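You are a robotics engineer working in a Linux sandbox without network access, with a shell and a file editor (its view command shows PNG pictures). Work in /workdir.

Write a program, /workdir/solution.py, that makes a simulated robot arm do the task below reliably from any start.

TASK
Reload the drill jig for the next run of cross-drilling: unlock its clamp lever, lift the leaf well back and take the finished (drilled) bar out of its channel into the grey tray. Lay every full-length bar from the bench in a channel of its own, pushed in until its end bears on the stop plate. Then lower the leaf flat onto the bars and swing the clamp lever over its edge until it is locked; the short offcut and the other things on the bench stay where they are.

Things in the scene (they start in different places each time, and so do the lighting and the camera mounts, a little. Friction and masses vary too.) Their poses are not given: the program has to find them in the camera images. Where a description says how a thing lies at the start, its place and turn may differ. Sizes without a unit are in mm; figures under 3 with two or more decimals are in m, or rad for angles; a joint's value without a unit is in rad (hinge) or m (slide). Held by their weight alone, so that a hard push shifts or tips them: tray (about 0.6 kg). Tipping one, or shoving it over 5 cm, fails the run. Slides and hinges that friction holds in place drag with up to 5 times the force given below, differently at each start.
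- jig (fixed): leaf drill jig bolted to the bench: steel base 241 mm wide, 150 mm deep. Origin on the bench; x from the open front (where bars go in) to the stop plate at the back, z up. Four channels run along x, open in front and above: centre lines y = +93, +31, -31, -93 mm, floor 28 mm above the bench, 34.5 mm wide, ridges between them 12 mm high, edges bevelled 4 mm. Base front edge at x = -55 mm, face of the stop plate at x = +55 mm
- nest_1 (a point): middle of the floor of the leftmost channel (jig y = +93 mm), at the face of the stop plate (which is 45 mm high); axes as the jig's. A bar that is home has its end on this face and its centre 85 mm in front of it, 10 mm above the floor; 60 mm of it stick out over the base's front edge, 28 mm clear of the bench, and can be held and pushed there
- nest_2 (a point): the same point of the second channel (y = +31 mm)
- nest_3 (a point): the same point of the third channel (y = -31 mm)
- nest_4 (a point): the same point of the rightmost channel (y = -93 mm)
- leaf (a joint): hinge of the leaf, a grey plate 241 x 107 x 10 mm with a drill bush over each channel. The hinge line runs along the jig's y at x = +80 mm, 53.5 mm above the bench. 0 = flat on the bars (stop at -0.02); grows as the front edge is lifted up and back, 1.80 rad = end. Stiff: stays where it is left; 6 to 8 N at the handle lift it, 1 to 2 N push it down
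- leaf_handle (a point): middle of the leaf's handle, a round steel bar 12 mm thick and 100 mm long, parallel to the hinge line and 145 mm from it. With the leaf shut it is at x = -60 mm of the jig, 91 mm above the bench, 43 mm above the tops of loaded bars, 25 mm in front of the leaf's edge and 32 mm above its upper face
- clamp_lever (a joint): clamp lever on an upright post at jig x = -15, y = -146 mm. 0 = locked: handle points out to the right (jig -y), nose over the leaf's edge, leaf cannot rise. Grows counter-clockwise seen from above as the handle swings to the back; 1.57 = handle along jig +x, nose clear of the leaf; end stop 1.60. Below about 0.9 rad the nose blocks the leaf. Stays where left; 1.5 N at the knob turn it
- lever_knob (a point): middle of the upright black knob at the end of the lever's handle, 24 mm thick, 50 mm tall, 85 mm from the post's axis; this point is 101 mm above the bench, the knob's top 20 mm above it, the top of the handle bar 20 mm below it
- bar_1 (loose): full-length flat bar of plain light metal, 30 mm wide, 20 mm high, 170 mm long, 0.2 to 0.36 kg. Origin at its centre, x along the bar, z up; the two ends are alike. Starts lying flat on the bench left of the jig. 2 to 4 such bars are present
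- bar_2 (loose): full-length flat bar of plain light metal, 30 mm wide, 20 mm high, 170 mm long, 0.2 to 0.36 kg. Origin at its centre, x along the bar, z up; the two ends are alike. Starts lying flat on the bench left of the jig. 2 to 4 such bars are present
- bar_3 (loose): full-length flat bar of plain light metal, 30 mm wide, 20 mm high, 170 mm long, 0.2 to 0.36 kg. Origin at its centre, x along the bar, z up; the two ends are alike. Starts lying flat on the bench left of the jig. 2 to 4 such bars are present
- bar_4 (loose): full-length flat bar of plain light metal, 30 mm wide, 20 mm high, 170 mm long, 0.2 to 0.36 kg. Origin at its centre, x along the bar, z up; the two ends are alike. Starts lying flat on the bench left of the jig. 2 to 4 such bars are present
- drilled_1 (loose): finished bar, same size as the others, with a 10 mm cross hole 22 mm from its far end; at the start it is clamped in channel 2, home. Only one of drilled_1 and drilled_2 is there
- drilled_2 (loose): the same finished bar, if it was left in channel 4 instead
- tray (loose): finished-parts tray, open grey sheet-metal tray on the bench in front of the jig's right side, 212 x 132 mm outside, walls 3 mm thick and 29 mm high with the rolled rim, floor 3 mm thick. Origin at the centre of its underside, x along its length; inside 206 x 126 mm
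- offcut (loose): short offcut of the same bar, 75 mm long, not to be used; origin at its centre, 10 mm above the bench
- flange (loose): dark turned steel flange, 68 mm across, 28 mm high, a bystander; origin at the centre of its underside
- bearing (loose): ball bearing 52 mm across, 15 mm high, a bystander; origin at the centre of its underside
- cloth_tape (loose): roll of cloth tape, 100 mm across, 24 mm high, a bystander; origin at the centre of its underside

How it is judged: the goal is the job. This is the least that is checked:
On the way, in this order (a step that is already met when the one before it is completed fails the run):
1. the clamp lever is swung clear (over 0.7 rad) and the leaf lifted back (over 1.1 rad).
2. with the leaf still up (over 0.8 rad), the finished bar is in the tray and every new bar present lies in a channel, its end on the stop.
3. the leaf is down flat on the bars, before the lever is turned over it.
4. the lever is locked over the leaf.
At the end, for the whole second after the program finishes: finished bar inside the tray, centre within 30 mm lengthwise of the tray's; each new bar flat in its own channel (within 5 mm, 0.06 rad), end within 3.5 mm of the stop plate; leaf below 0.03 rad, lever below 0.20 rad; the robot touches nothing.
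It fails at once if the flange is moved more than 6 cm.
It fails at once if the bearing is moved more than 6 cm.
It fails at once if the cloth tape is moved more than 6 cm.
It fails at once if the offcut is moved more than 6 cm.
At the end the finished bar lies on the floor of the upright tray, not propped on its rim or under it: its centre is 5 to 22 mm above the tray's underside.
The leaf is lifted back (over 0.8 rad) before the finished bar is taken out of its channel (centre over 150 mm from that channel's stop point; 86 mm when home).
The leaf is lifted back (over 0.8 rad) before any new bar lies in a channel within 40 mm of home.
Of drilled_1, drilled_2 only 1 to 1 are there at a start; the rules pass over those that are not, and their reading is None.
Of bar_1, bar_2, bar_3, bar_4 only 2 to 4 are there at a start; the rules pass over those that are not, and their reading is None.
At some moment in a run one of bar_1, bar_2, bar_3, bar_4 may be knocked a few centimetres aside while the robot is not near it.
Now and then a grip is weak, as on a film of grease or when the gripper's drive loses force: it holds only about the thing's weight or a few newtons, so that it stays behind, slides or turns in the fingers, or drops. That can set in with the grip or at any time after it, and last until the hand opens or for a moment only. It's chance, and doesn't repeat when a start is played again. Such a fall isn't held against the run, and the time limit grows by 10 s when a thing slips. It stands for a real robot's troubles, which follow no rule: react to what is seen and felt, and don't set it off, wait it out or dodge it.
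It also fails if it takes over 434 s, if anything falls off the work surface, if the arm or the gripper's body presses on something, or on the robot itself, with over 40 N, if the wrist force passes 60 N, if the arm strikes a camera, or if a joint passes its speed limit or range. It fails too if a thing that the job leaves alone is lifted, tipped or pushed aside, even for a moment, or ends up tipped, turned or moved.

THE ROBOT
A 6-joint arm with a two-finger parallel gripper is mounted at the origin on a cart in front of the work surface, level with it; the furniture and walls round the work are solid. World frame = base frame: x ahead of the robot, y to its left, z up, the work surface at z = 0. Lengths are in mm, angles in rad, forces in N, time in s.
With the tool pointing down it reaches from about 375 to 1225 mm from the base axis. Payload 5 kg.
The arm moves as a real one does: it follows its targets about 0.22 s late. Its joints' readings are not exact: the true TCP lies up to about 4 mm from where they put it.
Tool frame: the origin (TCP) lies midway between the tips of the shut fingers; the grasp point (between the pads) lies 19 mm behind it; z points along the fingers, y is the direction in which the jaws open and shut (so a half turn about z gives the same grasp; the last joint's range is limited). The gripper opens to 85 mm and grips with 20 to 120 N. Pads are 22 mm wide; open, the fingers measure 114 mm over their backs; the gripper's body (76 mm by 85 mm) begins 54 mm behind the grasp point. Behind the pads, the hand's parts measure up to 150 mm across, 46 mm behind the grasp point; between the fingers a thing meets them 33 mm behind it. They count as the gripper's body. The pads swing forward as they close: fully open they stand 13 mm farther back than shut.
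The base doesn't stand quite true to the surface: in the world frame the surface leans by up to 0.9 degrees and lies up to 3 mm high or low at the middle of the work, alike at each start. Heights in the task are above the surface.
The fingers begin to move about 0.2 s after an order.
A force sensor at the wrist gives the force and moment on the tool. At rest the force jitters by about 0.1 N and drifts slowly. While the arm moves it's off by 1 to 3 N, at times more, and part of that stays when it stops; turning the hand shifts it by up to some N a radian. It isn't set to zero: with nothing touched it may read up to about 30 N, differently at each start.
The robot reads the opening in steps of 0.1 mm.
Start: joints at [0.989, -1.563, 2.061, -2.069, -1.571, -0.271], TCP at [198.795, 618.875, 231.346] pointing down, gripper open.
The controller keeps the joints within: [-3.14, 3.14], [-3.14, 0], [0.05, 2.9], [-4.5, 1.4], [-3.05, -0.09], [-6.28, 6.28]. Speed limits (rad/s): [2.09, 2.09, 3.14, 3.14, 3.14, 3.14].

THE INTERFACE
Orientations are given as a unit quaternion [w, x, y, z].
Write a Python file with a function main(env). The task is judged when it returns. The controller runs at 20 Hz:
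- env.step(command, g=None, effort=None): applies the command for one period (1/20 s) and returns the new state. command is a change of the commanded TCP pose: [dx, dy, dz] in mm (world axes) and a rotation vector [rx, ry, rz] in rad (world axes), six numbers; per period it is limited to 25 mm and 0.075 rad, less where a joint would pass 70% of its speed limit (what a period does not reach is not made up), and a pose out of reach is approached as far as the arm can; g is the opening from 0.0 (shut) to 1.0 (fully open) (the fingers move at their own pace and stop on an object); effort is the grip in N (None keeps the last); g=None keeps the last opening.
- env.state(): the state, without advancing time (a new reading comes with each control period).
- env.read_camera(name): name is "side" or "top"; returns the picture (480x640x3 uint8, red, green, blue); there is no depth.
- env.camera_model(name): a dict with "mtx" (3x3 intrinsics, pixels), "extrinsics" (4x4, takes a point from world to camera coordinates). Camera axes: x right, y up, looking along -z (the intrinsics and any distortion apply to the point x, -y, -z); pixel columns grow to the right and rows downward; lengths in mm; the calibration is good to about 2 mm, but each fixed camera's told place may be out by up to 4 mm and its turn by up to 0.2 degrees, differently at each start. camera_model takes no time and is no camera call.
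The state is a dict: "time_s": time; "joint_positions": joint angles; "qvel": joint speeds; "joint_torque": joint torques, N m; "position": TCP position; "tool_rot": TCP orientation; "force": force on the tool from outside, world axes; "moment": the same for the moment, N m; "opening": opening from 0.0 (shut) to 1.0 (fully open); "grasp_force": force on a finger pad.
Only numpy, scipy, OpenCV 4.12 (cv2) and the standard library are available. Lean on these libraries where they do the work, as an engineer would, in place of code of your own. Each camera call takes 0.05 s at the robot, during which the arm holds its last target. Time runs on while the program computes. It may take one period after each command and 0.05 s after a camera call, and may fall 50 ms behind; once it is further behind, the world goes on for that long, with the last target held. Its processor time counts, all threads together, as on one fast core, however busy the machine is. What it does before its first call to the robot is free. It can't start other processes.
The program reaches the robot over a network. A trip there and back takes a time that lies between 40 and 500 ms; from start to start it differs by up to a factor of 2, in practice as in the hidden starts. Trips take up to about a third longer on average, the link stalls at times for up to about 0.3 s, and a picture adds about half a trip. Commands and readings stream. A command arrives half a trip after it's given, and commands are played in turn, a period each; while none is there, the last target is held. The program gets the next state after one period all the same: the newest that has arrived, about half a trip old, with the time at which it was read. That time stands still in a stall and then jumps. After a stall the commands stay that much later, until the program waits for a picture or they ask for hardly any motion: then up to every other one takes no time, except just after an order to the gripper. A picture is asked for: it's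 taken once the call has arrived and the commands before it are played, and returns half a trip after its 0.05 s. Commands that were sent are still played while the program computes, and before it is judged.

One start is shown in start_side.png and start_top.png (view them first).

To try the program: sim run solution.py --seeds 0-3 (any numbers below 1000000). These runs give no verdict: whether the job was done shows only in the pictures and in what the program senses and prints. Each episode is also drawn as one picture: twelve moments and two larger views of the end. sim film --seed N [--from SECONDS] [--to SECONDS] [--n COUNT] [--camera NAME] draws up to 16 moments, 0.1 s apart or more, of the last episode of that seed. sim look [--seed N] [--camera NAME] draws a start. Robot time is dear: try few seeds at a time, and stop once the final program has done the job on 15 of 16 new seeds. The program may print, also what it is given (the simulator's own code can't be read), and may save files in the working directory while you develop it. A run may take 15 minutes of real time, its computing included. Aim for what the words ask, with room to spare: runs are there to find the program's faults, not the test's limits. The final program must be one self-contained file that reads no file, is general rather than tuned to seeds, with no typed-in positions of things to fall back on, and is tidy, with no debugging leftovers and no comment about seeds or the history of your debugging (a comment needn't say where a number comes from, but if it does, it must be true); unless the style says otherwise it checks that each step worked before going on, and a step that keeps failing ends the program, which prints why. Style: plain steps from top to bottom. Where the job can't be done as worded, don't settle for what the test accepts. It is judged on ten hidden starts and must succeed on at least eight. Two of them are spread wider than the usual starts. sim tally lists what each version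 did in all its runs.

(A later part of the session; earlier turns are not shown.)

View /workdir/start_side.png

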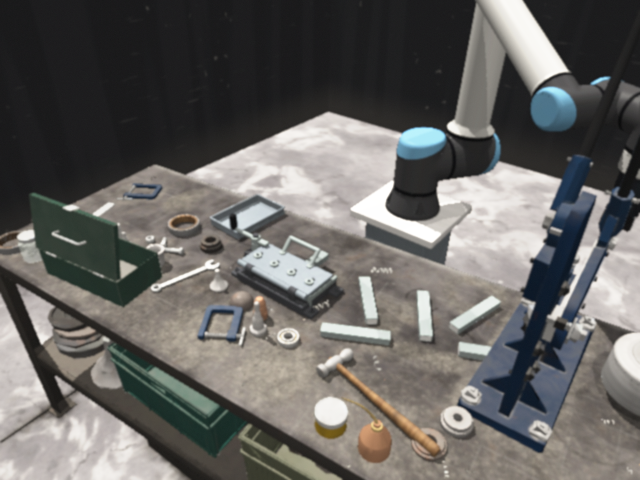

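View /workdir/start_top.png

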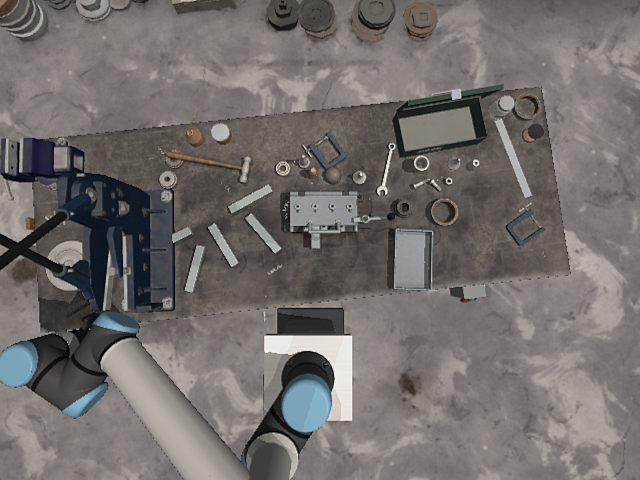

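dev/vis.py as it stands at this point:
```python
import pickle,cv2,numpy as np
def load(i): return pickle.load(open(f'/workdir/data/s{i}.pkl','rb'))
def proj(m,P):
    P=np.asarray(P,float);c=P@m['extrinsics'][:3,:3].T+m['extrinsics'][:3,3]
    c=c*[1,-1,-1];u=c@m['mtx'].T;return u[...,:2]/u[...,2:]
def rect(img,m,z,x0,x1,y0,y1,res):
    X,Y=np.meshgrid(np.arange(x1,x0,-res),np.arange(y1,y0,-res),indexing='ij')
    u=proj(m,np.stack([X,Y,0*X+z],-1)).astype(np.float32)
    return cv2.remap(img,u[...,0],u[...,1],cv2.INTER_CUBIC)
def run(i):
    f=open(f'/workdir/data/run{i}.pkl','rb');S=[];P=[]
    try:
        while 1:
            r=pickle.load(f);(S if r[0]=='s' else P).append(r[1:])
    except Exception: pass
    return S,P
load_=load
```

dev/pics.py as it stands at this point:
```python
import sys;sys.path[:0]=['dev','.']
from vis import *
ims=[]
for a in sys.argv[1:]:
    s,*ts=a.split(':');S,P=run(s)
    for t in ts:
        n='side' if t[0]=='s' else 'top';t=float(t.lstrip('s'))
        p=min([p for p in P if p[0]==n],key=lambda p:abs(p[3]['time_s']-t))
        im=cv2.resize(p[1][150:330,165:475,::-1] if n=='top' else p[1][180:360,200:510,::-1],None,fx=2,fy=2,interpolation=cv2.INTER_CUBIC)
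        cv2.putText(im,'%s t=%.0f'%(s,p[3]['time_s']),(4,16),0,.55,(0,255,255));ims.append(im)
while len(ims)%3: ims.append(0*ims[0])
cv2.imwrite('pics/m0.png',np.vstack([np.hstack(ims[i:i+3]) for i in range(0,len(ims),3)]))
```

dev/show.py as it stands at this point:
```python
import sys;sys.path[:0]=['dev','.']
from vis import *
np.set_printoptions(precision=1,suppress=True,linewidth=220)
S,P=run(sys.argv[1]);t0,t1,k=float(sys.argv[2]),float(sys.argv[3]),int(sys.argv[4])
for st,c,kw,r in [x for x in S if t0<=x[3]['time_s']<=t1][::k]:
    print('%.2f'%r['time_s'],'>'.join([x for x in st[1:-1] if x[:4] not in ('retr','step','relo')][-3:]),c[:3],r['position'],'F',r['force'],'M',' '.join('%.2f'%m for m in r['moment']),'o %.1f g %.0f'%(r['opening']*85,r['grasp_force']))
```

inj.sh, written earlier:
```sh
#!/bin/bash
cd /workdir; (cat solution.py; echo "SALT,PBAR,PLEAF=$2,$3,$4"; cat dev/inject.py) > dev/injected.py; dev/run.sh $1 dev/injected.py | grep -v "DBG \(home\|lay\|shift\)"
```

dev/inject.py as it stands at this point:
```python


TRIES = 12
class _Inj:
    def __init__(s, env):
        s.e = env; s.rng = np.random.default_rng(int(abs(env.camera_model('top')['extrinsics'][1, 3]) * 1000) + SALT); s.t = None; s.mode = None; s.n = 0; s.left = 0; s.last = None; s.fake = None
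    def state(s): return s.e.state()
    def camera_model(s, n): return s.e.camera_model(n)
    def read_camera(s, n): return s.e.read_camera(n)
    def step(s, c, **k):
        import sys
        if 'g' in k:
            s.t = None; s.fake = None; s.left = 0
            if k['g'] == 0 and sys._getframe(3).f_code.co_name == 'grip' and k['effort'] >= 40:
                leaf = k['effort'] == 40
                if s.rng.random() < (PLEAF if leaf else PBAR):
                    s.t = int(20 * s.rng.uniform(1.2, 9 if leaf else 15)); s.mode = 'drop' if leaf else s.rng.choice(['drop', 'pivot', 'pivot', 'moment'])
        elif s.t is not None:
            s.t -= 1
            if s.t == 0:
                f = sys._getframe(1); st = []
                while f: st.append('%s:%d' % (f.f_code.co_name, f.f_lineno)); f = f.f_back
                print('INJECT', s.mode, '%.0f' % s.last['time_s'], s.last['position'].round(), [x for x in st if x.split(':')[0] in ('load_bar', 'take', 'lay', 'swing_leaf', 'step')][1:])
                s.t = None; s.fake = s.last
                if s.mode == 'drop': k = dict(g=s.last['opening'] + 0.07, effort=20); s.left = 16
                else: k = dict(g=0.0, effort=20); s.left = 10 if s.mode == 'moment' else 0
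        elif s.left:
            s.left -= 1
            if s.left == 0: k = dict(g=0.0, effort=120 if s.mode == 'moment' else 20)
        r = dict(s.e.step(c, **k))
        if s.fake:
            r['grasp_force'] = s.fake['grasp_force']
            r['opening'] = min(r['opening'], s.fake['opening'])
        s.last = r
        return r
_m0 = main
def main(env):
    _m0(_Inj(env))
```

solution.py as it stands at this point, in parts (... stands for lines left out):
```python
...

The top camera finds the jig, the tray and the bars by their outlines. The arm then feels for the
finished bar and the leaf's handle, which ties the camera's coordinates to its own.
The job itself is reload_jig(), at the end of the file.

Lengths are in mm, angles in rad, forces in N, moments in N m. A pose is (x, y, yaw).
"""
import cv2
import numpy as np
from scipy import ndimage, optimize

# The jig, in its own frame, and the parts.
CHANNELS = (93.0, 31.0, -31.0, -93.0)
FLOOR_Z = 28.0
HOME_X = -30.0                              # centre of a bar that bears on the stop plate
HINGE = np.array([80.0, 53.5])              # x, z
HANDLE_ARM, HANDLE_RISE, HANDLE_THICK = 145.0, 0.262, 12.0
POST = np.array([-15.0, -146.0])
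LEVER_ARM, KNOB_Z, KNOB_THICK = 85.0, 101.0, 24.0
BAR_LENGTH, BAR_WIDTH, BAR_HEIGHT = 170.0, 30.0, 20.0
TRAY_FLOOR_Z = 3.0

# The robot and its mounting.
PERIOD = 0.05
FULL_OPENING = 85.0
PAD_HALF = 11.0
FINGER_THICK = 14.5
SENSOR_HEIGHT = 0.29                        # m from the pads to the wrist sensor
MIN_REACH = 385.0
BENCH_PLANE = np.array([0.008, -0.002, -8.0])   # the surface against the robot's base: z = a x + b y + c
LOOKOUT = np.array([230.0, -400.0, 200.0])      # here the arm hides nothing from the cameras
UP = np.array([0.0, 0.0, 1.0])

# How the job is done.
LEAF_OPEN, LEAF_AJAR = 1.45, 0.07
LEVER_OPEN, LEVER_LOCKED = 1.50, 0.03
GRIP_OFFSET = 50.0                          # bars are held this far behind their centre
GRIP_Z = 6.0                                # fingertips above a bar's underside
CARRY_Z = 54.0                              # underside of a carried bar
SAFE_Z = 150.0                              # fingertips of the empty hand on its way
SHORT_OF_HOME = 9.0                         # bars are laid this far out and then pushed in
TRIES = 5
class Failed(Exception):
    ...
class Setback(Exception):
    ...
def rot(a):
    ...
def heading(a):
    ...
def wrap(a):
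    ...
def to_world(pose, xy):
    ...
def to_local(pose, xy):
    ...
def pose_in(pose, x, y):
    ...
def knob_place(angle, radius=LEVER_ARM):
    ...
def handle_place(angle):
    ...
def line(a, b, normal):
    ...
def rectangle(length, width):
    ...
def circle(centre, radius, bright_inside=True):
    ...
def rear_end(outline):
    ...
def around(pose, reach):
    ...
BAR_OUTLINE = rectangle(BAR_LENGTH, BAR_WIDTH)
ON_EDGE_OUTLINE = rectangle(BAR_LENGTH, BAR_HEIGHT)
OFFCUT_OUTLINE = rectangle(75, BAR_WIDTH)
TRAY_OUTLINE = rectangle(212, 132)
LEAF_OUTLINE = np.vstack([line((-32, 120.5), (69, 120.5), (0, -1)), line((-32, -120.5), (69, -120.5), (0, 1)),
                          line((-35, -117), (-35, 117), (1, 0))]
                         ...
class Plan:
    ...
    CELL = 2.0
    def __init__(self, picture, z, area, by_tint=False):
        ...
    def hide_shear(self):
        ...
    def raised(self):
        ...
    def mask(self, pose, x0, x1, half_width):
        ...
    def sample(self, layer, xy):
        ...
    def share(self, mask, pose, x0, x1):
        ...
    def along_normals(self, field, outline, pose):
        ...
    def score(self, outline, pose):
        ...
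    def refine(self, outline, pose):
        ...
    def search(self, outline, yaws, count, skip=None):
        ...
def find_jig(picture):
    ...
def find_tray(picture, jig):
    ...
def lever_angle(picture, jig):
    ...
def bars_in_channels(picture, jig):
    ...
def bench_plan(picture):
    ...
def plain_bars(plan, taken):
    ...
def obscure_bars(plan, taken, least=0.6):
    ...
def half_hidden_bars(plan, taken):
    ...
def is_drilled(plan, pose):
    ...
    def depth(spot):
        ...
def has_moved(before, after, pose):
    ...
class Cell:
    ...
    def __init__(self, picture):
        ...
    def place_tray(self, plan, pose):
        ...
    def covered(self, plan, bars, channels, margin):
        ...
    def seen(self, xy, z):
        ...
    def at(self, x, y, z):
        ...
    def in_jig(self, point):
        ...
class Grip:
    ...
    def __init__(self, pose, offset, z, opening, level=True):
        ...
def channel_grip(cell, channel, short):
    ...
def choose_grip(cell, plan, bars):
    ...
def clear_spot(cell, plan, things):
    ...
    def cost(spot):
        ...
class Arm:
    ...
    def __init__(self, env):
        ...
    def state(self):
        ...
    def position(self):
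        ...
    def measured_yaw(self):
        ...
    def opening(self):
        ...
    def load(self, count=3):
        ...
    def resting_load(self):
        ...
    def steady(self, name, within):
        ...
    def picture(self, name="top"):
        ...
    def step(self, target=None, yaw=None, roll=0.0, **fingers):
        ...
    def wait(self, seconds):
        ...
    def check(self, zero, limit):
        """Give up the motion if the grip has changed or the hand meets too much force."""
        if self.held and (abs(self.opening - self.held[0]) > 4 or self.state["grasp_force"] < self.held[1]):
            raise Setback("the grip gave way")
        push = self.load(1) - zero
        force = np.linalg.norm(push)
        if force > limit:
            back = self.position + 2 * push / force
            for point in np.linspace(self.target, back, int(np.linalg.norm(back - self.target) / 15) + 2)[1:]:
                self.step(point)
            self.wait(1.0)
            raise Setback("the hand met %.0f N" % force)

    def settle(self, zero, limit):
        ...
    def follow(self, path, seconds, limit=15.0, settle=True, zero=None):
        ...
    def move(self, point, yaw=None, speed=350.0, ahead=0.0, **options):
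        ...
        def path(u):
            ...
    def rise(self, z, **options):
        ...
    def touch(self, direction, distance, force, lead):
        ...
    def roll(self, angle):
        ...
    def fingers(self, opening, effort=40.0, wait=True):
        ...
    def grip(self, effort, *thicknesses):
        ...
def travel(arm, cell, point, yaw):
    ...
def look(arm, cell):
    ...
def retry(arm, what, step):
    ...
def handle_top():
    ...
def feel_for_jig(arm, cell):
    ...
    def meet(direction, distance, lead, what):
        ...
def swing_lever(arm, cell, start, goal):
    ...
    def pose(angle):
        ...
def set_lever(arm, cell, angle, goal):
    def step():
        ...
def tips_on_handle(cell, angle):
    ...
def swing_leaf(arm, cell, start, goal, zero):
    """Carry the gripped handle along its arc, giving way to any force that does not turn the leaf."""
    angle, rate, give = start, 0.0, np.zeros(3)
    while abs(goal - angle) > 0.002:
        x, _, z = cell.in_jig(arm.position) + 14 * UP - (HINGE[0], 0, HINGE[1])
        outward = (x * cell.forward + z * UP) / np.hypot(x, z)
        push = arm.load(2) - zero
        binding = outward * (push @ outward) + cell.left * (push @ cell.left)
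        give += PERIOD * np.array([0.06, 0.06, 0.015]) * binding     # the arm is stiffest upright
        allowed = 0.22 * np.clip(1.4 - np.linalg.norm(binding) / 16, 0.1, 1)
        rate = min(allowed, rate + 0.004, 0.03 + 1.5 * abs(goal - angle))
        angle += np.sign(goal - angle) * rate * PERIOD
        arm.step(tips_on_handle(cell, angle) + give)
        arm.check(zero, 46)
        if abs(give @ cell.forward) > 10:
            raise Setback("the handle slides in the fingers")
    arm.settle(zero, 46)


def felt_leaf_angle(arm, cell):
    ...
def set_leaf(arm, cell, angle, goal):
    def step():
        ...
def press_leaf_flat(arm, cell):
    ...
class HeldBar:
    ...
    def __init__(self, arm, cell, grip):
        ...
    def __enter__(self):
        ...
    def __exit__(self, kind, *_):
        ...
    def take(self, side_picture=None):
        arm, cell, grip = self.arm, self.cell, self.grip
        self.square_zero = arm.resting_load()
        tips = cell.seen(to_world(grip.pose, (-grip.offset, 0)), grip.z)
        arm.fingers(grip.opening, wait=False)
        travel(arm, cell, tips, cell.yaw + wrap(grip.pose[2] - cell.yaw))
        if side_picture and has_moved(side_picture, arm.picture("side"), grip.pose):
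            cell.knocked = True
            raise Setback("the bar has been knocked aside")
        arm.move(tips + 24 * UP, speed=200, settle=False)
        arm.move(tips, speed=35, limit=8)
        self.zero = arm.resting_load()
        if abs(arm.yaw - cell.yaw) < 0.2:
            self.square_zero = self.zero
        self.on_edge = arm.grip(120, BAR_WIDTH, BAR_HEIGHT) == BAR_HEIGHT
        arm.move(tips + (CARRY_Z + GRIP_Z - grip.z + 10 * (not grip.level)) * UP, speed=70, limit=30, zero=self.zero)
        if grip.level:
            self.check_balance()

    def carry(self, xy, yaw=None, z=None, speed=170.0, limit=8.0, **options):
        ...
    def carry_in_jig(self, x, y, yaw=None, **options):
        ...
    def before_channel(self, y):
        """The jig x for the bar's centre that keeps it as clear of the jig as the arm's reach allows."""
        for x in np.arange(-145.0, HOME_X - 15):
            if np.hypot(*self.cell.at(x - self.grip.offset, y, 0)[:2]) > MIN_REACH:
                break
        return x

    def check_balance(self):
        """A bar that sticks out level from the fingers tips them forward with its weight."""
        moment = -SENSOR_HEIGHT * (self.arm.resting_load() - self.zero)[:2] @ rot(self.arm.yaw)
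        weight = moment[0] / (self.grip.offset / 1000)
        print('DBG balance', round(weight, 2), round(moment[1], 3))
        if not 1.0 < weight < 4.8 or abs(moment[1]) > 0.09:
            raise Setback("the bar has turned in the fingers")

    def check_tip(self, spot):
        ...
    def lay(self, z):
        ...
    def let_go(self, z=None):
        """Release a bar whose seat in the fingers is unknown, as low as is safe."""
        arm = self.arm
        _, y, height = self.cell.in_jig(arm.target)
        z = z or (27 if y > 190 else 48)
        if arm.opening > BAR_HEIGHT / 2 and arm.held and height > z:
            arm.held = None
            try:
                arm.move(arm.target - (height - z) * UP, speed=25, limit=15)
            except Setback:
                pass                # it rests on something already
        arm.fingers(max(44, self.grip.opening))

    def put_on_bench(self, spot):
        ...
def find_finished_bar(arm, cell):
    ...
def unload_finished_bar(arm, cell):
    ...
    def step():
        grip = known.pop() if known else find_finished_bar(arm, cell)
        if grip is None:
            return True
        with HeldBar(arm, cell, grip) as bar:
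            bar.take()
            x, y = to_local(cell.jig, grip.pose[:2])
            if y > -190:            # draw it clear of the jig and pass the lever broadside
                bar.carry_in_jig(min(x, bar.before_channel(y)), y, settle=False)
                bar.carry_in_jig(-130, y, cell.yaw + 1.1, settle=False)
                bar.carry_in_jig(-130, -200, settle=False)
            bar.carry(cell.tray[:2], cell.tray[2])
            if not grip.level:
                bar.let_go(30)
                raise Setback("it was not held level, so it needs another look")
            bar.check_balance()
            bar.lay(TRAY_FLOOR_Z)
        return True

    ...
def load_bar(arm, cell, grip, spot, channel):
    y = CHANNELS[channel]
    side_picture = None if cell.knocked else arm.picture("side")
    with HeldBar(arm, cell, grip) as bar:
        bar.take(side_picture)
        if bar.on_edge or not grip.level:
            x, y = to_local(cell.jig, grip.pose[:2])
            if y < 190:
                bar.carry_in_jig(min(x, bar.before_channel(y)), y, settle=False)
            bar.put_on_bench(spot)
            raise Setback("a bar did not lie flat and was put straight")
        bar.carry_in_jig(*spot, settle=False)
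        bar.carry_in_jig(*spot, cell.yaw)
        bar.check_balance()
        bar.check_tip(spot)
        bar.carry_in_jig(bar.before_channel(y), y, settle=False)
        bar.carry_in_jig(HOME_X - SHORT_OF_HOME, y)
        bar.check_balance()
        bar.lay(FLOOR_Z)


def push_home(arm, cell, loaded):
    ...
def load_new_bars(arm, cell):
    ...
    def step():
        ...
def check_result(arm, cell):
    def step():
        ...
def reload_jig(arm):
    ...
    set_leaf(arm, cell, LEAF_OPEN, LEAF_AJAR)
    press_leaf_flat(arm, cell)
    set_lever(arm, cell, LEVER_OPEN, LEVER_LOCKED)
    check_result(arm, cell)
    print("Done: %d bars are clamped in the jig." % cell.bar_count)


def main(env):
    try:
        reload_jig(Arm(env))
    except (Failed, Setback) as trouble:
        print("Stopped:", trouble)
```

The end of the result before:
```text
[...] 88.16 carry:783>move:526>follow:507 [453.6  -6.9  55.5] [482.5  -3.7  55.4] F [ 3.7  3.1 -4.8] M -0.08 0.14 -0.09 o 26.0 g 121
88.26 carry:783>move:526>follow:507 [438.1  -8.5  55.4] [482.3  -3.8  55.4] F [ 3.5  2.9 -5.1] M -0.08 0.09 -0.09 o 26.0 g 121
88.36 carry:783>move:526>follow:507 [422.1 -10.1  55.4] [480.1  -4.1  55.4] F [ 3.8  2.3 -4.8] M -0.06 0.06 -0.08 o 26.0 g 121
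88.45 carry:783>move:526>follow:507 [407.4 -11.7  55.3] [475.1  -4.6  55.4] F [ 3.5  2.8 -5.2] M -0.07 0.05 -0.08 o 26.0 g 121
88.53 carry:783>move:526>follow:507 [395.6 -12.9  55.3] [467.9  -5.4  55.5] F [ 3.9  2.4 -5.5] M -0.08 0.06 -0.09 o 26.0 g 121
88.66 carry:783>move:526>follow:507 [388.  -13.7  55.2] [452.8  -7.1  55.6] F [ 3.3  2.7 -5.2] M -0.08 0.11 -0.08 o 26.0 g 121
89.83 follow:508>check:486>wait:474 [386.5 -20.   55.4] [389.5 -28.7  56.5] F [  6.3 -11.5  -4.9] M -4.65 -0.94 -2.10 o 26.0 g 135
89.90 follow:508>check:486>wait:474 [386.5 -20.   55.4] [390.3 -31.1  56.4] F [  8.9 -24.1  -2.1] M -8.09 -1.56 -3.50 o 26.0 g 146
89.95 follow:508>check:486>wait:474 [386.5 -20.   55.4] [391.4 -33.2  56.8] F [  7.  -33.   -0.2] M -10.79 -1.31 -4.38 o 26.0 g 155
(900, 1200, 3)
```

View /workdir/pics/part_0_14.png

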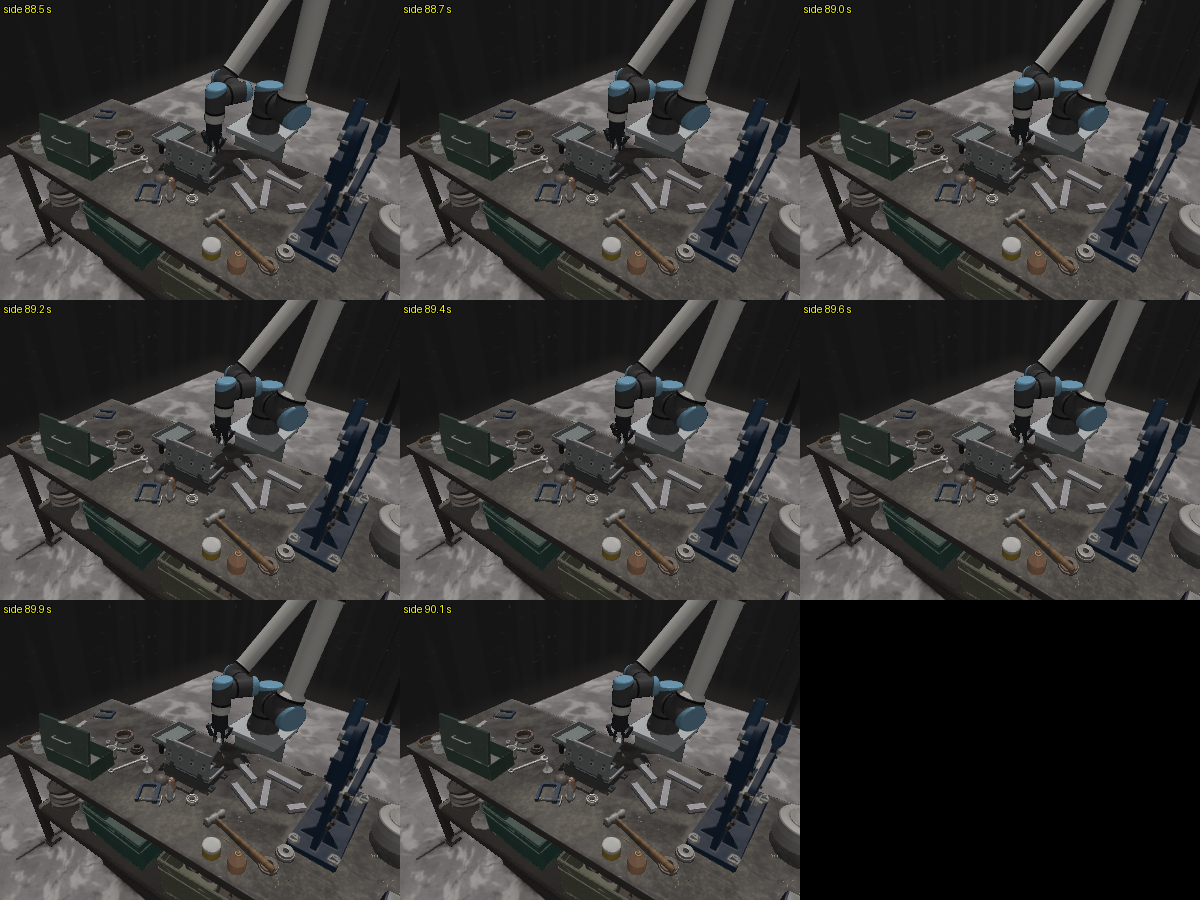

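```bash
cd /workdir; cat > dev/t5.py <<'E'
import sys;sys.path[:0]=['dev','.']
from vis import *
np.set_printoptions(precision=2,suppress=True,linewidth=200)
for s in sys.argv[1:]:
    S,P=run(s);cur=None;out=[]
    for st,c,kw,r in S:
        n=[x.split(':')[0] for x in st]
        if 'grip' in n: cur=[];continue
        if 'g' in kw and cur: 
            a=np.array(cur);out.append('%.1f(%.1f,g%.0f-%.0f,F%.0f)'%(a[0,0],np.abs(a[:,0]-a[0,0]).max(),a[:,1].min(),a[:,1].max(),np.linalg.norm(a[:,2:]-S[0][3]['force'],axis=1).max()));cur=None
        elif 'g' in kw: cur=None
        if cur is not None: cur.append([r['opening']*85,r['grasp_force'],*r['force']])
    k=min(S,key=lambda x:np.hypot(*x[3]['position'][:2])+(x[3]['position'][2]>70)*99)[3]
    print(s,' '.join(out),k['position'],k['joint_positions'])
E
python3 dev/t5.py 1 3 4 5 6 7 13 15
```

```text
1 10.7(0.1,g39-45,F23) 27.3(0.0,g99-101,F19) 27.3(0.0,g98-100,F11) 27.3(0.0,g98-100,F12) 27.3(0.0,g98-99,F8) 27.3(0.0,g99-99,F8) 10.4(0.1,g42-51,F19) [384.68 -10.54  55.05] [-0.5  -1.82  2.67 -2.42 -1.57 -0.63]
3 10.7(0.1,g39-45,F24) 27.3(0.0,g99-101,F16) 27.3(0.0,g98-100,F7) 27.3(0.0,g98-100,F12) 27.3(1.3,g31-99,F27) 10.4(0.0,g42-51,F18) [385.26  -6.77  55.85] [-0.49 -1.82  2.67 -2.42 -1.57 -0.5 ]
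4 10.7(0.1,g39-45,F22) 26.8(0.0,g118-121,F19) 26.8(0.0,g118-120,F14) 26.8(0.0,g118-120,F10) 10.4(0.0,g42-51,F18) [393.89  83.48  54.96] [-0.24 -1.78  2.65 -2.44 -1.57 -0.19]
5 10.7(0.1,g39-45,F20) 26.8(0.0,g119-121,F14) 26.8(0.0,g118-120,F11) 26.8(0.0,g118-120,F9) 10.4(0.0,g42-51,F17) [378.3   79.68  54.74] [-0.26 -1.82  2.67 -2.42 -1.57 -0.26]
6 10.6(0.0,g39-45,F19) 26.8(0.0,g118-121,F14) 26.8(0.0,g118-120,F13) 26.8(0.0,g118-120,F11) 26.8(0.0,g118-120,F13) 26.8(0.0,g118-120,F9) 10.4(0.0,g42-51,F16) [384.12 -34.98  55.75] [-0.56 -1.82  2.67 -2.42 -1.57 -0.49]
7 10.7(0.1,g39-45,F22) 26.8(0.0,g118-121,F14) 26.8(0.0,g118-120,F12) 26.9(0.1,g118-120,F16) 26.8(0.0,g118-119,F9) 26.9(0.1,g117-120,F18) 10.4(0.0,g42-51,F19) [383.47  44.96  55.71] [-0.35 -1.82  2.67 -2.42 -1.57 -0.23]
13 10.7(0.1,g39-45,F17) 29.6(0.0,g10-10,F2) 26.8(0.0,g119-120,F9) 26.8(0.0,g118-118,F14) 26.8(0.0,g118-118,F12) 10.4(0.0,g42-51,F18) [386.27   8.59  55.11] [-0.44 -1.82  2.67 -2.42 -1.57 -0.37]
15 10.7(0.1,g39-45,F25) 26.8(0.0,g118-121,F16) 26.8(0.0,g118-120,F13) 26.8(0.0,g117-118,F17) 26.9(0.1,g118-118,F16) 26.8(0.0,g118-119,F9) 26.9(0.1,g118-119,F15) 10.4(0.0,g42-43,F17) [382.83  39.78  54.96] [-0.37 -1.82  2.67 -2.42 -1.57 -0.34]
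```

```bash
cd /workdir; python3 - <<'E'
s=open('solution.py').read()
def rep(a,b):
    global s
    assert s.count(a)>=1,a
    s=s.replace(a,b)
rep("abs(self.opening - self.held[0]) > 4","abs(self.opening - self.held[0]) > 0.35")
rep('''        """Give up the motion if the grip has changed or the hand meets too much force."""''','''        """Give up the motion if the hand meets too much force or its grip changes; a sound grip is quite still."""''')
rep("MIN_REACH = 385.0","MIN_REACH = 375.0")
rep("arm.grip(120, BAR_WIDTH","arm.grip(80, BAR_WIDTH")
rep("abs(give @ cell.forward) > 10","abs(give @ cell.forward) > 6")
rep("rate + 0.004","rate + 0.003")
rep("    arm.settle(zero, 46)\n","    print('DBG give', give)\n    arm.settle(zero, 46)\n")
rep('''        _, y, height = self.cell.in_jig(arm.target)
        z = z or (27 if y > 190 else 48)
        if arm.opening > BAR_HEIGHT / 2 and arm.held and height > z:
            arm.held = None
            try:
                arm.move(arm.target - (height - z) * UP, speed=25, limit=15)
            except Setback:
                pass                # it rests on something already
''','''        _, y, height = self.cell.in_jig(arm.target)
        z = z or (27 if y > 190 else 48)
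        arm.wait(0.6)
        if arm.held and arm.opening > BAR_HEIGHT / 2 and height > z:
            arm.held = arm.opening, 0
            with suppress(Setback):     # then it rests on something, or has dropped
                arm.move(arm.target - (height - z) * UP, speed=25, limit=12)
''')
rep("import cv2\n","from contextlib import suppress\n\nimport cv2\n")
rep('''                bar.carry_in_jig(min(x, bar.before_channel(y)), y, settle=False)
                bar.carry_in_jig(-130, y''','''                bar.draw_from_jig()
                bar.carry_in_jig(-130, y''')
rep('''            x, y = to_local(cell.jig, grip.pose[:2])
            if y > -190: ''','''            y = to_local(cell.jig, grip.pose[:2])[1]
            if y > -190: ''')
rep('''            x, y = to_local(cell.jig, grip.pose[:2])
            if y < 190:
                bar.carry_in_jig(min(x, bar.before_channel(y)), y, settle=False)
''','''            if to_local(cell.jig, grip.pose[:2])[1] < 190:
                bar.draw_from_jig()
''')
rep('''    def check_balance(self):''','''    def draw_from_jig(self):
        """Back the bar off, then edge it sideways: an end that droops into a channel would catch."""
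        x, y = to_local(self.cell.jig, self.grip.pose[:2])
        x = min(x, self.before_channel(y))
        self.carry_in_jig(x, y)
        self.carry_in_jig(x, y + 7, speed=12, limit=5)

    def check_balance(self):''')
rep("bar.carry_in_jig(bar.before_channel(y), y, settle=False)","bar.carry_in_jig(bar.before_channel(y), y, speed=130, settle=False)")
open('solution.py','w').write(s)
s=open('dev/inject.py').read()
rep("k['effort'] == 40","k['effort'] == 40; unl = any(sys._getframe(i).f_code.co_name == 'unload_finished_bar' for i in range(4, 8)); s.n += not leaf")
rep("if s.rng.random() < (PLEAF if leaf else PBAR):","if s.rng.random() < (PLEAF if leaf else PBAR * (s.n % 2 or 0.3)):")
rep("s.rng.uniform(1.2, 9 if leaf else 15)","(s.rng.uniform(1.2, 9) if leaf else s.rng.uniform(3.5, 11) if unl else s.rng.uniform(9.5, 14))")
rep("['drop', 'pivot', 'pivot', 'moment']","['drop']")
rep("def main(env):\n","def press_leaf_flat(a, c): raise Failed('test over')\n_sl = set_leaf\ndef set_leaf(a, c, x, g):\n    if g < 1: raise Failed('test over')\n    _sl(a, c, x, g)\ndef main(env):\n")
open('dev/inject.py','w').write(s)
E
time dev/inj.sh 16-19 0 1.0 0.0 | grep -v "DBG \(bal\|tip\)"
```

```text
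seed 16: ran (171.86 s, 9.78 s of it while the program computed)
  peaks (forces smoothed over 0.04 s; joint_speed as a share of its limit): {'wrist_N': 18.11, 'joint_speed': 0.44}
  printed:
    DBG give [-1.06 -0.18  0.66]
    DBG leaf 1.437453005801256
    INJECT drop 86 [ 372. -307.   57.] ['step:900']
    88 s, unloading the finished bar: the grip gave way
    DBG look 92.5167 {} 2
    DBG look 120.5167 {1: (9.630056471808189)} 1
    INJECT drop 144 [483.  89.  32.] ['lay:831', 'load_bar:924', 'step:965']
    DBG look 149.6167 {0: (10.394532243988252), 1: (9.630056471808189)} 0
    DBG look 169.3 {0: (1.643874664748239), 1: (1.3563411913670222)} 0
    Stopped: test over
seed 17: ran (383.45 s, 14.5 s of it while the program computed)
  peaks (forces smoothed over 0.04 s; joint_speed as a share of its limit): {'wrist_N': 25.37, 'joint_speed': 0.44}
  printed:
    DBG give [-1.22 -0.06  0.63]
    DBG leaf 1.4379516223979671
    INJECT drop 86 [ 374. -345.   57.] ['step:896']
    89 s, unloading the finished bar: the grip gave way
    DBG look 92.0917 {} 3
    DBG look 123.075 {2: (11.032532778812396)} 2
    INJECT drop 143 [397. -53.  56.] ['load_bar:922', 'step:965']
    146 s, loading the new bars: the bar has turned in the fingers
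    DBG look 148.3833 {1: (-7.142011363598996), 2: (11.032532778812396)} 1
    DBG look 182.95 {0: (9.712082231418592), 1: (-7.887697150500287), 2: (11.032532778812396)} 0
    199 s, loading the new bars: the bar in channel 2 does not bear on the stop plate
    DBG look 201.725 {0: (9.722649888371265), 1: (-9.028396146945724), 2: (-0.24067473489228064)} 0
    218 s, loading the new bars: the bar in channel 2 does not bear on the stop plate
    DBG look 220.1333 {0: (9.785019636423854), 1: (-8.869282336733718), 2: (-0.7574485475442145)} 0
    236 s, loading the new bars: the bar in channel 2 does not bear on the stop plate
    DBG look 238.3 {0: (9.785019636423854), 1: (-8.954105400063753), 2: (-0.8729544250320203)} 0
    254 s, loading the new bars: the bar in channel 2 does not bear on the stop plate
    DBG look 256.5167 {0: (9.740248550973945), 1: (-9.01210075636888), 2: (-0.9218726764547682)} 0
    272 s, loading the new bars: the bar in channel 2 does not bear on the stop plate
    DBG look 274.9 {0: (9.74188892671674), 1: (-9.022368070247154), 2: (-0.9034931566204989)} 0
    291 s, loading the new bars: the bar in channel 2 does not bear on the stop plate
    DBG look 293.1583 {0: (9.792535786764688), 1: (-9.013535221850617), 2: (-0.9232317084649537)} 0
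    309 s, loading the new bars: the bar in channel 2 does not bear on the stop plate
    DBG look 311.1417 {0: (9.808515443607646), 1: (-8.997068387291662), 2: (-0.9298235819535989)} 0
    327 s, loading the new bars: the bar in channel 2 does not bear on the stop plate
    DBG look 329.575 {0: (9.676061504056577), 1: (-8.995444863362962), 2: (-0.8570945760852879)} 0
    345 s, loading the new bars: the bar in channel 2 does not bear on the stop plate
    DBG look 347.9333 {0: (9.80237610302801), 1: (-9.031322806227976), 2: (-0.9370443887965507)} 0
    364 s, loading the new bars: the bar in channel 2 does not bear on the stop plate
    DBG look 366.1833 {0: (9.764996160476926), 1: (-9.015203722412338), 2: (-0.9273713152326337)} 0
    382 s, loading the new bars: the bar in channel 2 does not bear on the stop plate
    Stopped: loading the new bars keeps going wrong
seed 18: ran (196.21 s, 7.42 s of it while the program computed)
  peaks (forces smoothed over 0.04 s; joint_speed as a share of its limit): {'wrist_N': 56.83, 'joint_speed': 0.44}
  printed:
    DBG give [-0.9  -0.18  0.68]
    DBG leaf 1.438638298650389
    INJECT drop 86 [ 387. -297.   42.] ['lay:830', 'step:901']
    90 s, unloading the finished bar: the hand met 32 N
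    DBG look 93.85 {} 2
    DBG look 124.2 {1: (7.7645039955139765)} 1
    137 s, loading the new bars: the grip gave way
    DBG look 142.225 {1: (7.776643555662417)} 1
    DBG look 172.4417 {0: (9.632849577287814), 1: (7.776643555662417)} 0
    DBG look 193.4833 {0: (0.09616209417508514), 1: (0.12271919122024144)} 0
    Stopped: test over
seed 19: ran (209.21 s, 7.65 s of it while the program computed)
  peaks (forces smoothed over 0.04 s; joint_speed as a share of its limit): {'wrist_N': 24.6, 'joint_speed': 0.44}
  printed:
    DBG give [-1.16  0.05  0.71]
    DBG leaf 1.4375658380951137
    INJECT drop 84 [ 396. -374.   57.] ['lay:830', 'step:901']
    87 s, unloading the finished bar: the grip gave way
    DBG look 90.8083 {} 3
    DBG look 119.2167 {2: (8.981743146235118)} 2
    INJECT drop 143 [495.   5.  33.] ['lay:831', 'load_bar:924', 'step:965']
    DBG look 148.8583 {1: (7.932117534434084), 2: (8.928794649104361)} 1
    DBG look 180.0333 {0: (9.963203733857924), 1: (7.932117534434084), 2: (8.920766001922573)} 0
    DBG look 206.55 {0: (0.44014872485414), 1: (0.3787126889441055), 2: (0.4595134328004633)} 0
    Stopped: test over
seed 16 drawn, picture: /workdir/pics/film_42_16.png
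seed 17 drawn, picture: /workdir/pics/film_42_17.png
seed 18 drawn, picture: /workdir/pics/film_42_18.png
seed 19 drawn, picture: /workdir/pics/film_42_19.png
4 run

real	12m6.696s
user	0m0.106s
sys	0m0.025s
```

```bash
cd /workdir; python3 dev/pics.py 16:89 17:90:148:202 18:91:142 19:88 12:127 15:147:170; python3 dev/show.py 18 85.5 89 2; python3 dev/show.py 18 133 137 3; grep -i "home" /tmp/o.txt | sed -n 3,8p
```

View /workdir/pics/m0.png

```text
85.55 lay:830>move:528>follow:509 [ 387.2 -297.4   27.8] [ 387.  -297.2   44.5] F [-2.5 -4.  -3. ] M 0.02 0.19 0.16 o 27.9 g 79
85.65 lay:830>move:528>follow:509 [ 387.2 -297.4   25.4] [ 387.  -297.2   42.4] F [-2.1 -5.  -3. ] M 0.02 0.20 0.16 o 27.9 g 79
85.78 lay:830>move:528>follow:509 [ 387.2 -297.4   23. ] [ 387.  -297.2   39.6] F [-2.1 -4.9 -2.4] M 0.02 0.19 0.15 o 27.9 g 79
85.83 lay:830>move:528>follow:509 [ 387.2 -297.4   20.8] [ 387.  -297.2   38.2] F [-2.3 -4.6 -2.9] M 0.03 0.19 0.15 o 27.9 g 79
85.98 lay:830>move:528>follow:509 [ 387.2 -297.4   18.7] [ 387.  -297.2   34.6] F [-2.2 -5.1 -3.3] M 0.03 0.20 0.15 o 27.9 g 79
86.10 lay:830>move:528>follow:509 [ 387.2 -297.4   16.6] [ 387.  -297.2   31.7] F [-2.5 -4.5 -3.3] M 0.02 0.19 0.15 o 27.9 g 79
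86.19 lay:830>move:528>follow:509 [ 387.2 -297.4   14.8] [ 387.  -297.2   29.5] F [-2.4 -4.6 -3.4] M 0.02 0.19 0.17 o 27.9 g 79
86.24 lay:830>move:528>follow:509 [ 387.2 -297.4   13.1] [ 387.  -297.2   28.3] F [-2.5 -4.2 -3. ] M 0.02 0.19 0.16 o 27.9 g 79
86.34 lay:830>move:528>follow:509 [ 387.2 -297.4   11.6] [ 387.  -297.2   25.9] F [-2.5 -4.3 -2.7] M 0.02 0.19 0.15 o 27.9 g 79
86.50 lay:830>move:528>follow:509 [ 387.2 -297.4   10.3] [ 387.2 -297.4   22.4] F [-2.3 -5.   0.3] M 0.01 0.03 0.15 o 33.8 g 0
86.60 lay:830>move:528>follow:509 [ 387.2 -297.4    9.3] [ 387.2 -297.4   20.2] F [-1.8 -4.6  0.6] M 0.00 0.03 0.14 o 33.8 g 0
86.68 lay:830>move:528>follow:509 [ 387.2 -297.4    8.4] [ 387.2 -297.4   18.5] F [-2.1 -4.8  0.7] M 0.00 0.02 0.14 o 33.8 g 0
86.78 lay:830>move:528>follow:509 [ 387.2 -297.4    7.8] [ 387.2 -297.4   16.5] F [-1.9 -4.9  0.5] M -0.00 0.03 0.15 o 33.8 g 0
86.88 lay:830>move:528>follow:509 [ 387.2 -297.4    7.4] [ 387.2 -297.4   14.7] F [-2.5 -4.9 -0. ] M 0.00 0.03 0.15 o 33.8 g 0
86.97 lay:830>move:528>follow:509 [ 387.2 -297.4    7.3] [ 387.2 -297.4   13.3] F [-1.8 -4.5  0.1] M -0.00 0.03 0.15 o 33.8 g 0
87.10 move:528>follow:512>settle:495 [ 387.2 -297.4    7.3] [ 387.2 -297.4   11.4] F [-2.6 -4.5  0.5] M 0.00 0.02 0.15 o 33.8 g 0
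87.14 move:528>follow:512>settle:495 [ 387.2 -297.4    7.3] [ 387.2 -297.4   10.8] F [-2.3 -4.8  0.2] M 0.00 0.03 0.15 o 33.8 g 0
87.24 move:528>follow:512>settle:495 [ 387.2 -297.4    7.3] [ 387.4 -297.9   10.1] F [-7.1  0.4 28.1] M 1.43 1.30 0.29 o 29.3 g 21
87.38 settle:496>check:488>wait:476 [ 387.2 -297.5   12. ] [ 388.1 -299.     9.9] F [-9.4  4.8 47.6] M 2.87 1.99 0.30 o 29.3 g 23
87.48 settle:496>check:488>wait:476 [ 387.2 -297.5   12. ] [ 388.3 -299.1    9.5] F [-7.4  3.8 47.3] M 2.47 1.40 0.22 o 29.3 g 24
87.58 settle:496>check:488>wait:476 [ 387.2 -297.5   12. ] [ 388.4 -299.1    9.2] F [-9.5  6.9 55.8] M 3.45 1.91 0.26 o 29.3 g 25
87.70 settle:496>check:488>wait:476 [ 387.2 -297.5   12. ] [ 388.4 -299.1    9.1] F [-9.2  7.5 57. ] M 3.66 1.88 0.29 o 29.3 g 25
87.78 settle:496>check:488>wait:476 [ 387.2 -297.5   12. ] [ 388.3 -299.     9.4] F [-0.  -6.8  8.6] M -0.37 -0.67 0.15 o 29.3 g 20
87.88 settle:496>check:488>wait:476 [ 387.2 -297.5   12. ] [ 387.2 -297.6   10.1] F [-1.3 -4.5 -1.5] M -0.03 -0.03 0.12 o 29.2 g 20
87.98 settle:496>check:488>wait:476 [ 387.2 -297.5   12. ] [ 387.1 -297.4   11.1] F [-1.7 -4.7 -2.6] M -0.02 0.08 0.14 o 29.2 g 20
88.09 settle:496>check:488>wait:476 [ 387.2 -297.5   12. ] [ 387.1 -297.4   11.6] F [-2.1 -4.6 -2.9] M -0.01 0.14 0.14 o 29.2 g 20
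88.17 settle:496>check:488>wait:476 [ 387.2 -297.5   12. ] [ 387.  -297.3   11.7] F [-2.3 -4.7 -3.1] M 0.01 0.17 0.15 o 29.2 g 20
88.26 settle:496>check:488>wait:476 [ 387.2 -297.5   12. ] [ 387.  -297.3   11.8] F [-2.2 -4.7 -3.1] M 0.01 0.17 0.15 o 29.2 g 20
88.38 __exit__:762>let_go:843>wait:476 [ 387.2 -297.5   12. ] [ 387.  -297.3   11.8] F [-2.3 -4.8 -3.1] M 0.00 0.17 0.15 o 29.2 g 20
88.49 __exit__:762>let_go:843>wait:476 [ 387.2 -297.5   12. ] [ 387.  -297.3   11.8] F [-2.5 -4.8 -2.9] M 0.01 0.18 0.16 o 29.2 g 20
88.60 __exit__:762>let_go:843>wait:476 [ 387.2 -297.5   12. ] [ 387.  -297.3   11.9] F [-2.3 -4.7 -3.2] M 0.01 0.17 0.16 o 29.2 g 20
88.69 __exit__:762>let_go:843>wait:476 [ 387.2 -297.5   12. ] [ 387.  -297.3   11.9] F [-2.4 -4.8 -3.1] M 0.01 0.18 0.15 o 29.2 g 20
88.74 __exit__:762>let_go:843>wait:476 [ 387.2 -297.5   12. ] [ 387.  -297.3   11.9] F [-2.4 -4.7 -3.2] M 0.01 0.17 0.15 o 29.2 g 20
88.81 __exit__:762>let_go:843>wait:476 [ 387.2 -297.5   12. ] [ 387.  -297.3   11.9] F [-2.5 -4.9 -3. ] M 0.01 0.18 0.16 o 29.2 g 20
88.97 __exit__:762>let_go:848>fingers:560 [ 387.2 -297.5   12. ] [ 387.  -297.3   11.9] F [-2.4 -4.8 -3. ] M 0.01 0.18 0.16 o 29.2 g 20
133.05 take:774>move:528>follow:509 [306.4 311.7  11.5] [306.4 311.7  25.8] F [-2.8 -5.3  0.1] M -0.01 0.02 0.20 o 54.0 g 0
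133.20 take:774>move:528>follow:509 [306.4 311.7   6.5] [306.4 311.7  22.4] F [-2.  -4.9 -0.1] M -0.00 0.01 0.19 o 54.0 g 0
133.34 take:774>move:528>follow:509 [306.4 311.7   2.4] [306.5 311.7  19. ] F [-2.3 -5.2  0.3] M -0.01 0.02 0.19 o 54.0 g 0
133.49 take:774>move:528>follow:509 [306.4 311.7  -0.1] [306.5 311.7  14.7] F [-2.6 -5.3  0.4] M -0.00 0.02 0.20 o 54.0 g 0
133.65 move:528>follow:512>settle:495 [306.4 311.7  -0.5] [306.4 311.7   9.6] F [-2.6 -5.2 -0.1] M -0.00 0.01 0.18 o 54.0 g 0
133.78 move:528>follow:512>settle:495 [306.4 311.7  -0.5] [306.4 311.7   5.8] F [-2.2 -5.3  0.6] M -0.00 0.02 0.18 o 54.0 g 0
133.89 move:528>follow:512>settle:495 [306.4 311.7  -0.5] [306.4 311.7   2.9] F [-2.6 -4.6 -0.1] M -0.00 0.02 0.18 o 54.0 g 0
134.01 move:528>follow:512>settle:495 [306.4 311.7  -0.5] [306.4 311.7   0.9] F [-2.  -4.7 -0.2] M -0.00 0.03 0.19 o 54.0 g 0
134.23 take:775>resting_load:456>wait:476 [306.4 311.7  -0.5] [306.4 311.7  -0.3] F [-2.7 -5.2  0.7] M -0.00 0.03 0.19 o 54.0 g 0
134.38 take:775>resting_load:456>wait:476 [306.4 311.7  -0.5] [306.4 311.7  -0.5] F [-2.4 -5.   0.7] M -0.00 0.03 0.19 o 54.0 g 0
134.53 take:778>grip:569>fingers:560 [306.4 311.7  -0.5] [306.4 311.7  -0.5] F [-2.5 -4.8  0.6] M 0.01 0.03 0.19 o 54.0 g 0
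134.69 take:778>grip:569>fingers:563 [306.4 311.7  -0.5] [306.4 311.7  -0.6] F [-2.5 -4.9  0.5] M -0.00 0.03 0.20 o 54.0 g 0
134.83 take:778>grip:569>fingers:563 [306.4 311.7  -0.5] [306.4 311.7  -0.6] F [-2.4 -4.8  0.5] M -0.00 0.03 0.19 o 54.0 g 0
135.00 take:778>grip:569>fingers:563 [306.4 311.7  -0.5] [306.4 311.7  -0.6] F [-2.6 -5.   0.6] M -0.01 0.03 0.19 o 54.0 g 0
135.13 take:778>grip:569>fingers:563 [306.4 311.7  -0.5] [306.4 311.7  -0.6] F [-2.5 -4.9  0.5] M 0.00 0.03 0.19 o 35.9 g 0
135.29 take:778>grip:569>fingers:563 [306.4 311.7  -0.5] [306.9 311.9  -0.2] F [-4.6 -5.4 11.8] M -0.24 0.53 0.18 o 27.9 g 78
135.43 take:778>grip:569>fingers:563 [306.4 311.7  -0.5] [306.9 311.9  -0.3] F [-2.4 -4.8 -1.1] M -0.04 -0.09 0.17 o 28.9 g 39
135.60 take:778>grip:569>fingers:563 [306.4 311.7  -0.5] [306.6 311.8  -0.5] F [-1.9 -4.6  1.3] M 0.02 -0.17 0.19 o 29.6 g 11
135.72 take:779>move:528>follow:509 [306.4 311.7  -0.3] [306.6 311.8  -0.5] F [-2.1 -4.4  1.1] M 0.01 -0.16 0.19 o 29.6 g 11
135.87 __exit__:762>let_go:843>wait:476 [306.4 311.7  -0.3] [306.6 311.8  -0.5] F [-2.  -4.7  1.1] M 0.02 -0.16 0.19 o 29.6 g 11
135.97 __exit__:762>let_go:843>wait:476 [306.4 311.7  -0.3] [306.6 311.8  -0.5] F [-2.  -4.7  1.1] M 0.02 -0.16 0.19 o 29.6 g 11
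136.17 __exit__:762>let_go:843>wait:476 [306.4 311.7  -0.3] [306.5 311.7  -0.4] F [-2.2 -4.8 -0.2] M -0.03 -0.13 0.20 o 29.6 g 10
136.32 __exit__:762>let_go:843>wait:476 [306.4 311.7  -0.3] [306.4 311.7  -0.4] F [-2.4 -4.8 -0.9] M -0.02 -0.11 0.20 o 29.6 g 10
136.41 __exit__:762>let_go:848>fingers:563 [306.4 311.7  -0.3] [306.4 311.7  -0.4] F [-2.3 -5.1 -0.7] M -0.02 -0.10 0.20 o 29.6 g 10
136.65 __exit__:762>let_go:848>fingers:563 [306.4 311.7  -0.3] [306.4 311.7  -0.4] F [-2.4 -5.  -0.8] M -0.03 -0.10 0.20 o 29.6 g 10
136.80 __exit__:762>let_go:848>fingers:563 [306.4 311.7  -0.3] [306.5 311.8  -0.2] F [-3.6 -5.2  4. ] M -0.18 0.26 0.17 o 28.8 g 42
136.93 __exit__:762>let_go:848>fingers:563 [306.4 311.7  -0.3] [306.4 311.7  -0.3] F [-2.9 -4.8  0.3] M -0.02 0.02 0.19 o 39.6 g 0
    DBG home 0.08322915563950062
    DBG home None
    DBG home 0.09243247302275392
    DBG home None
    DBG home 0.062292979690369066
    DBG home None
```

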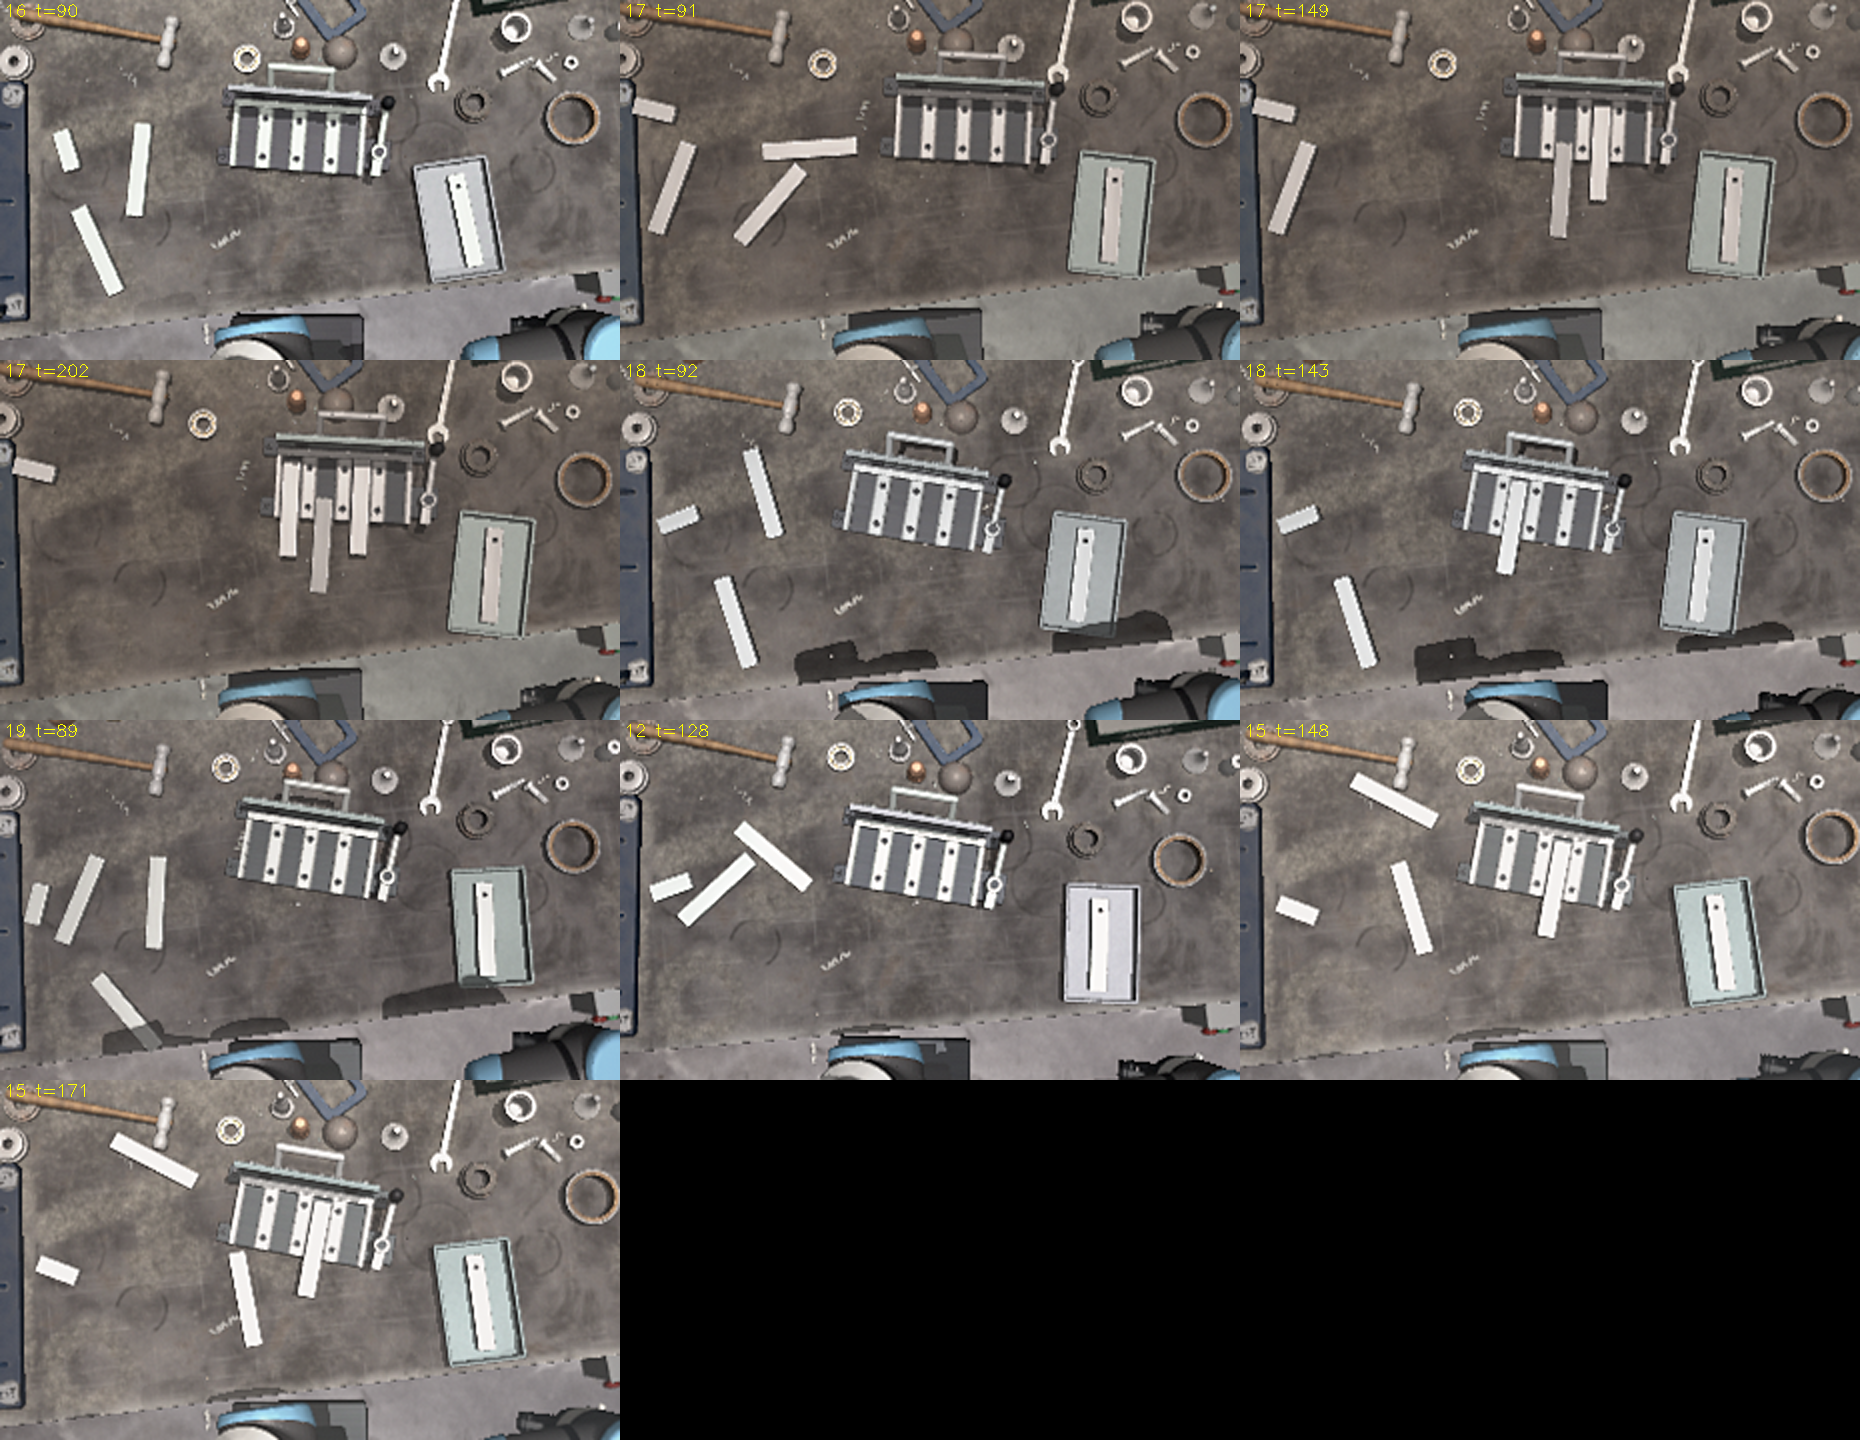

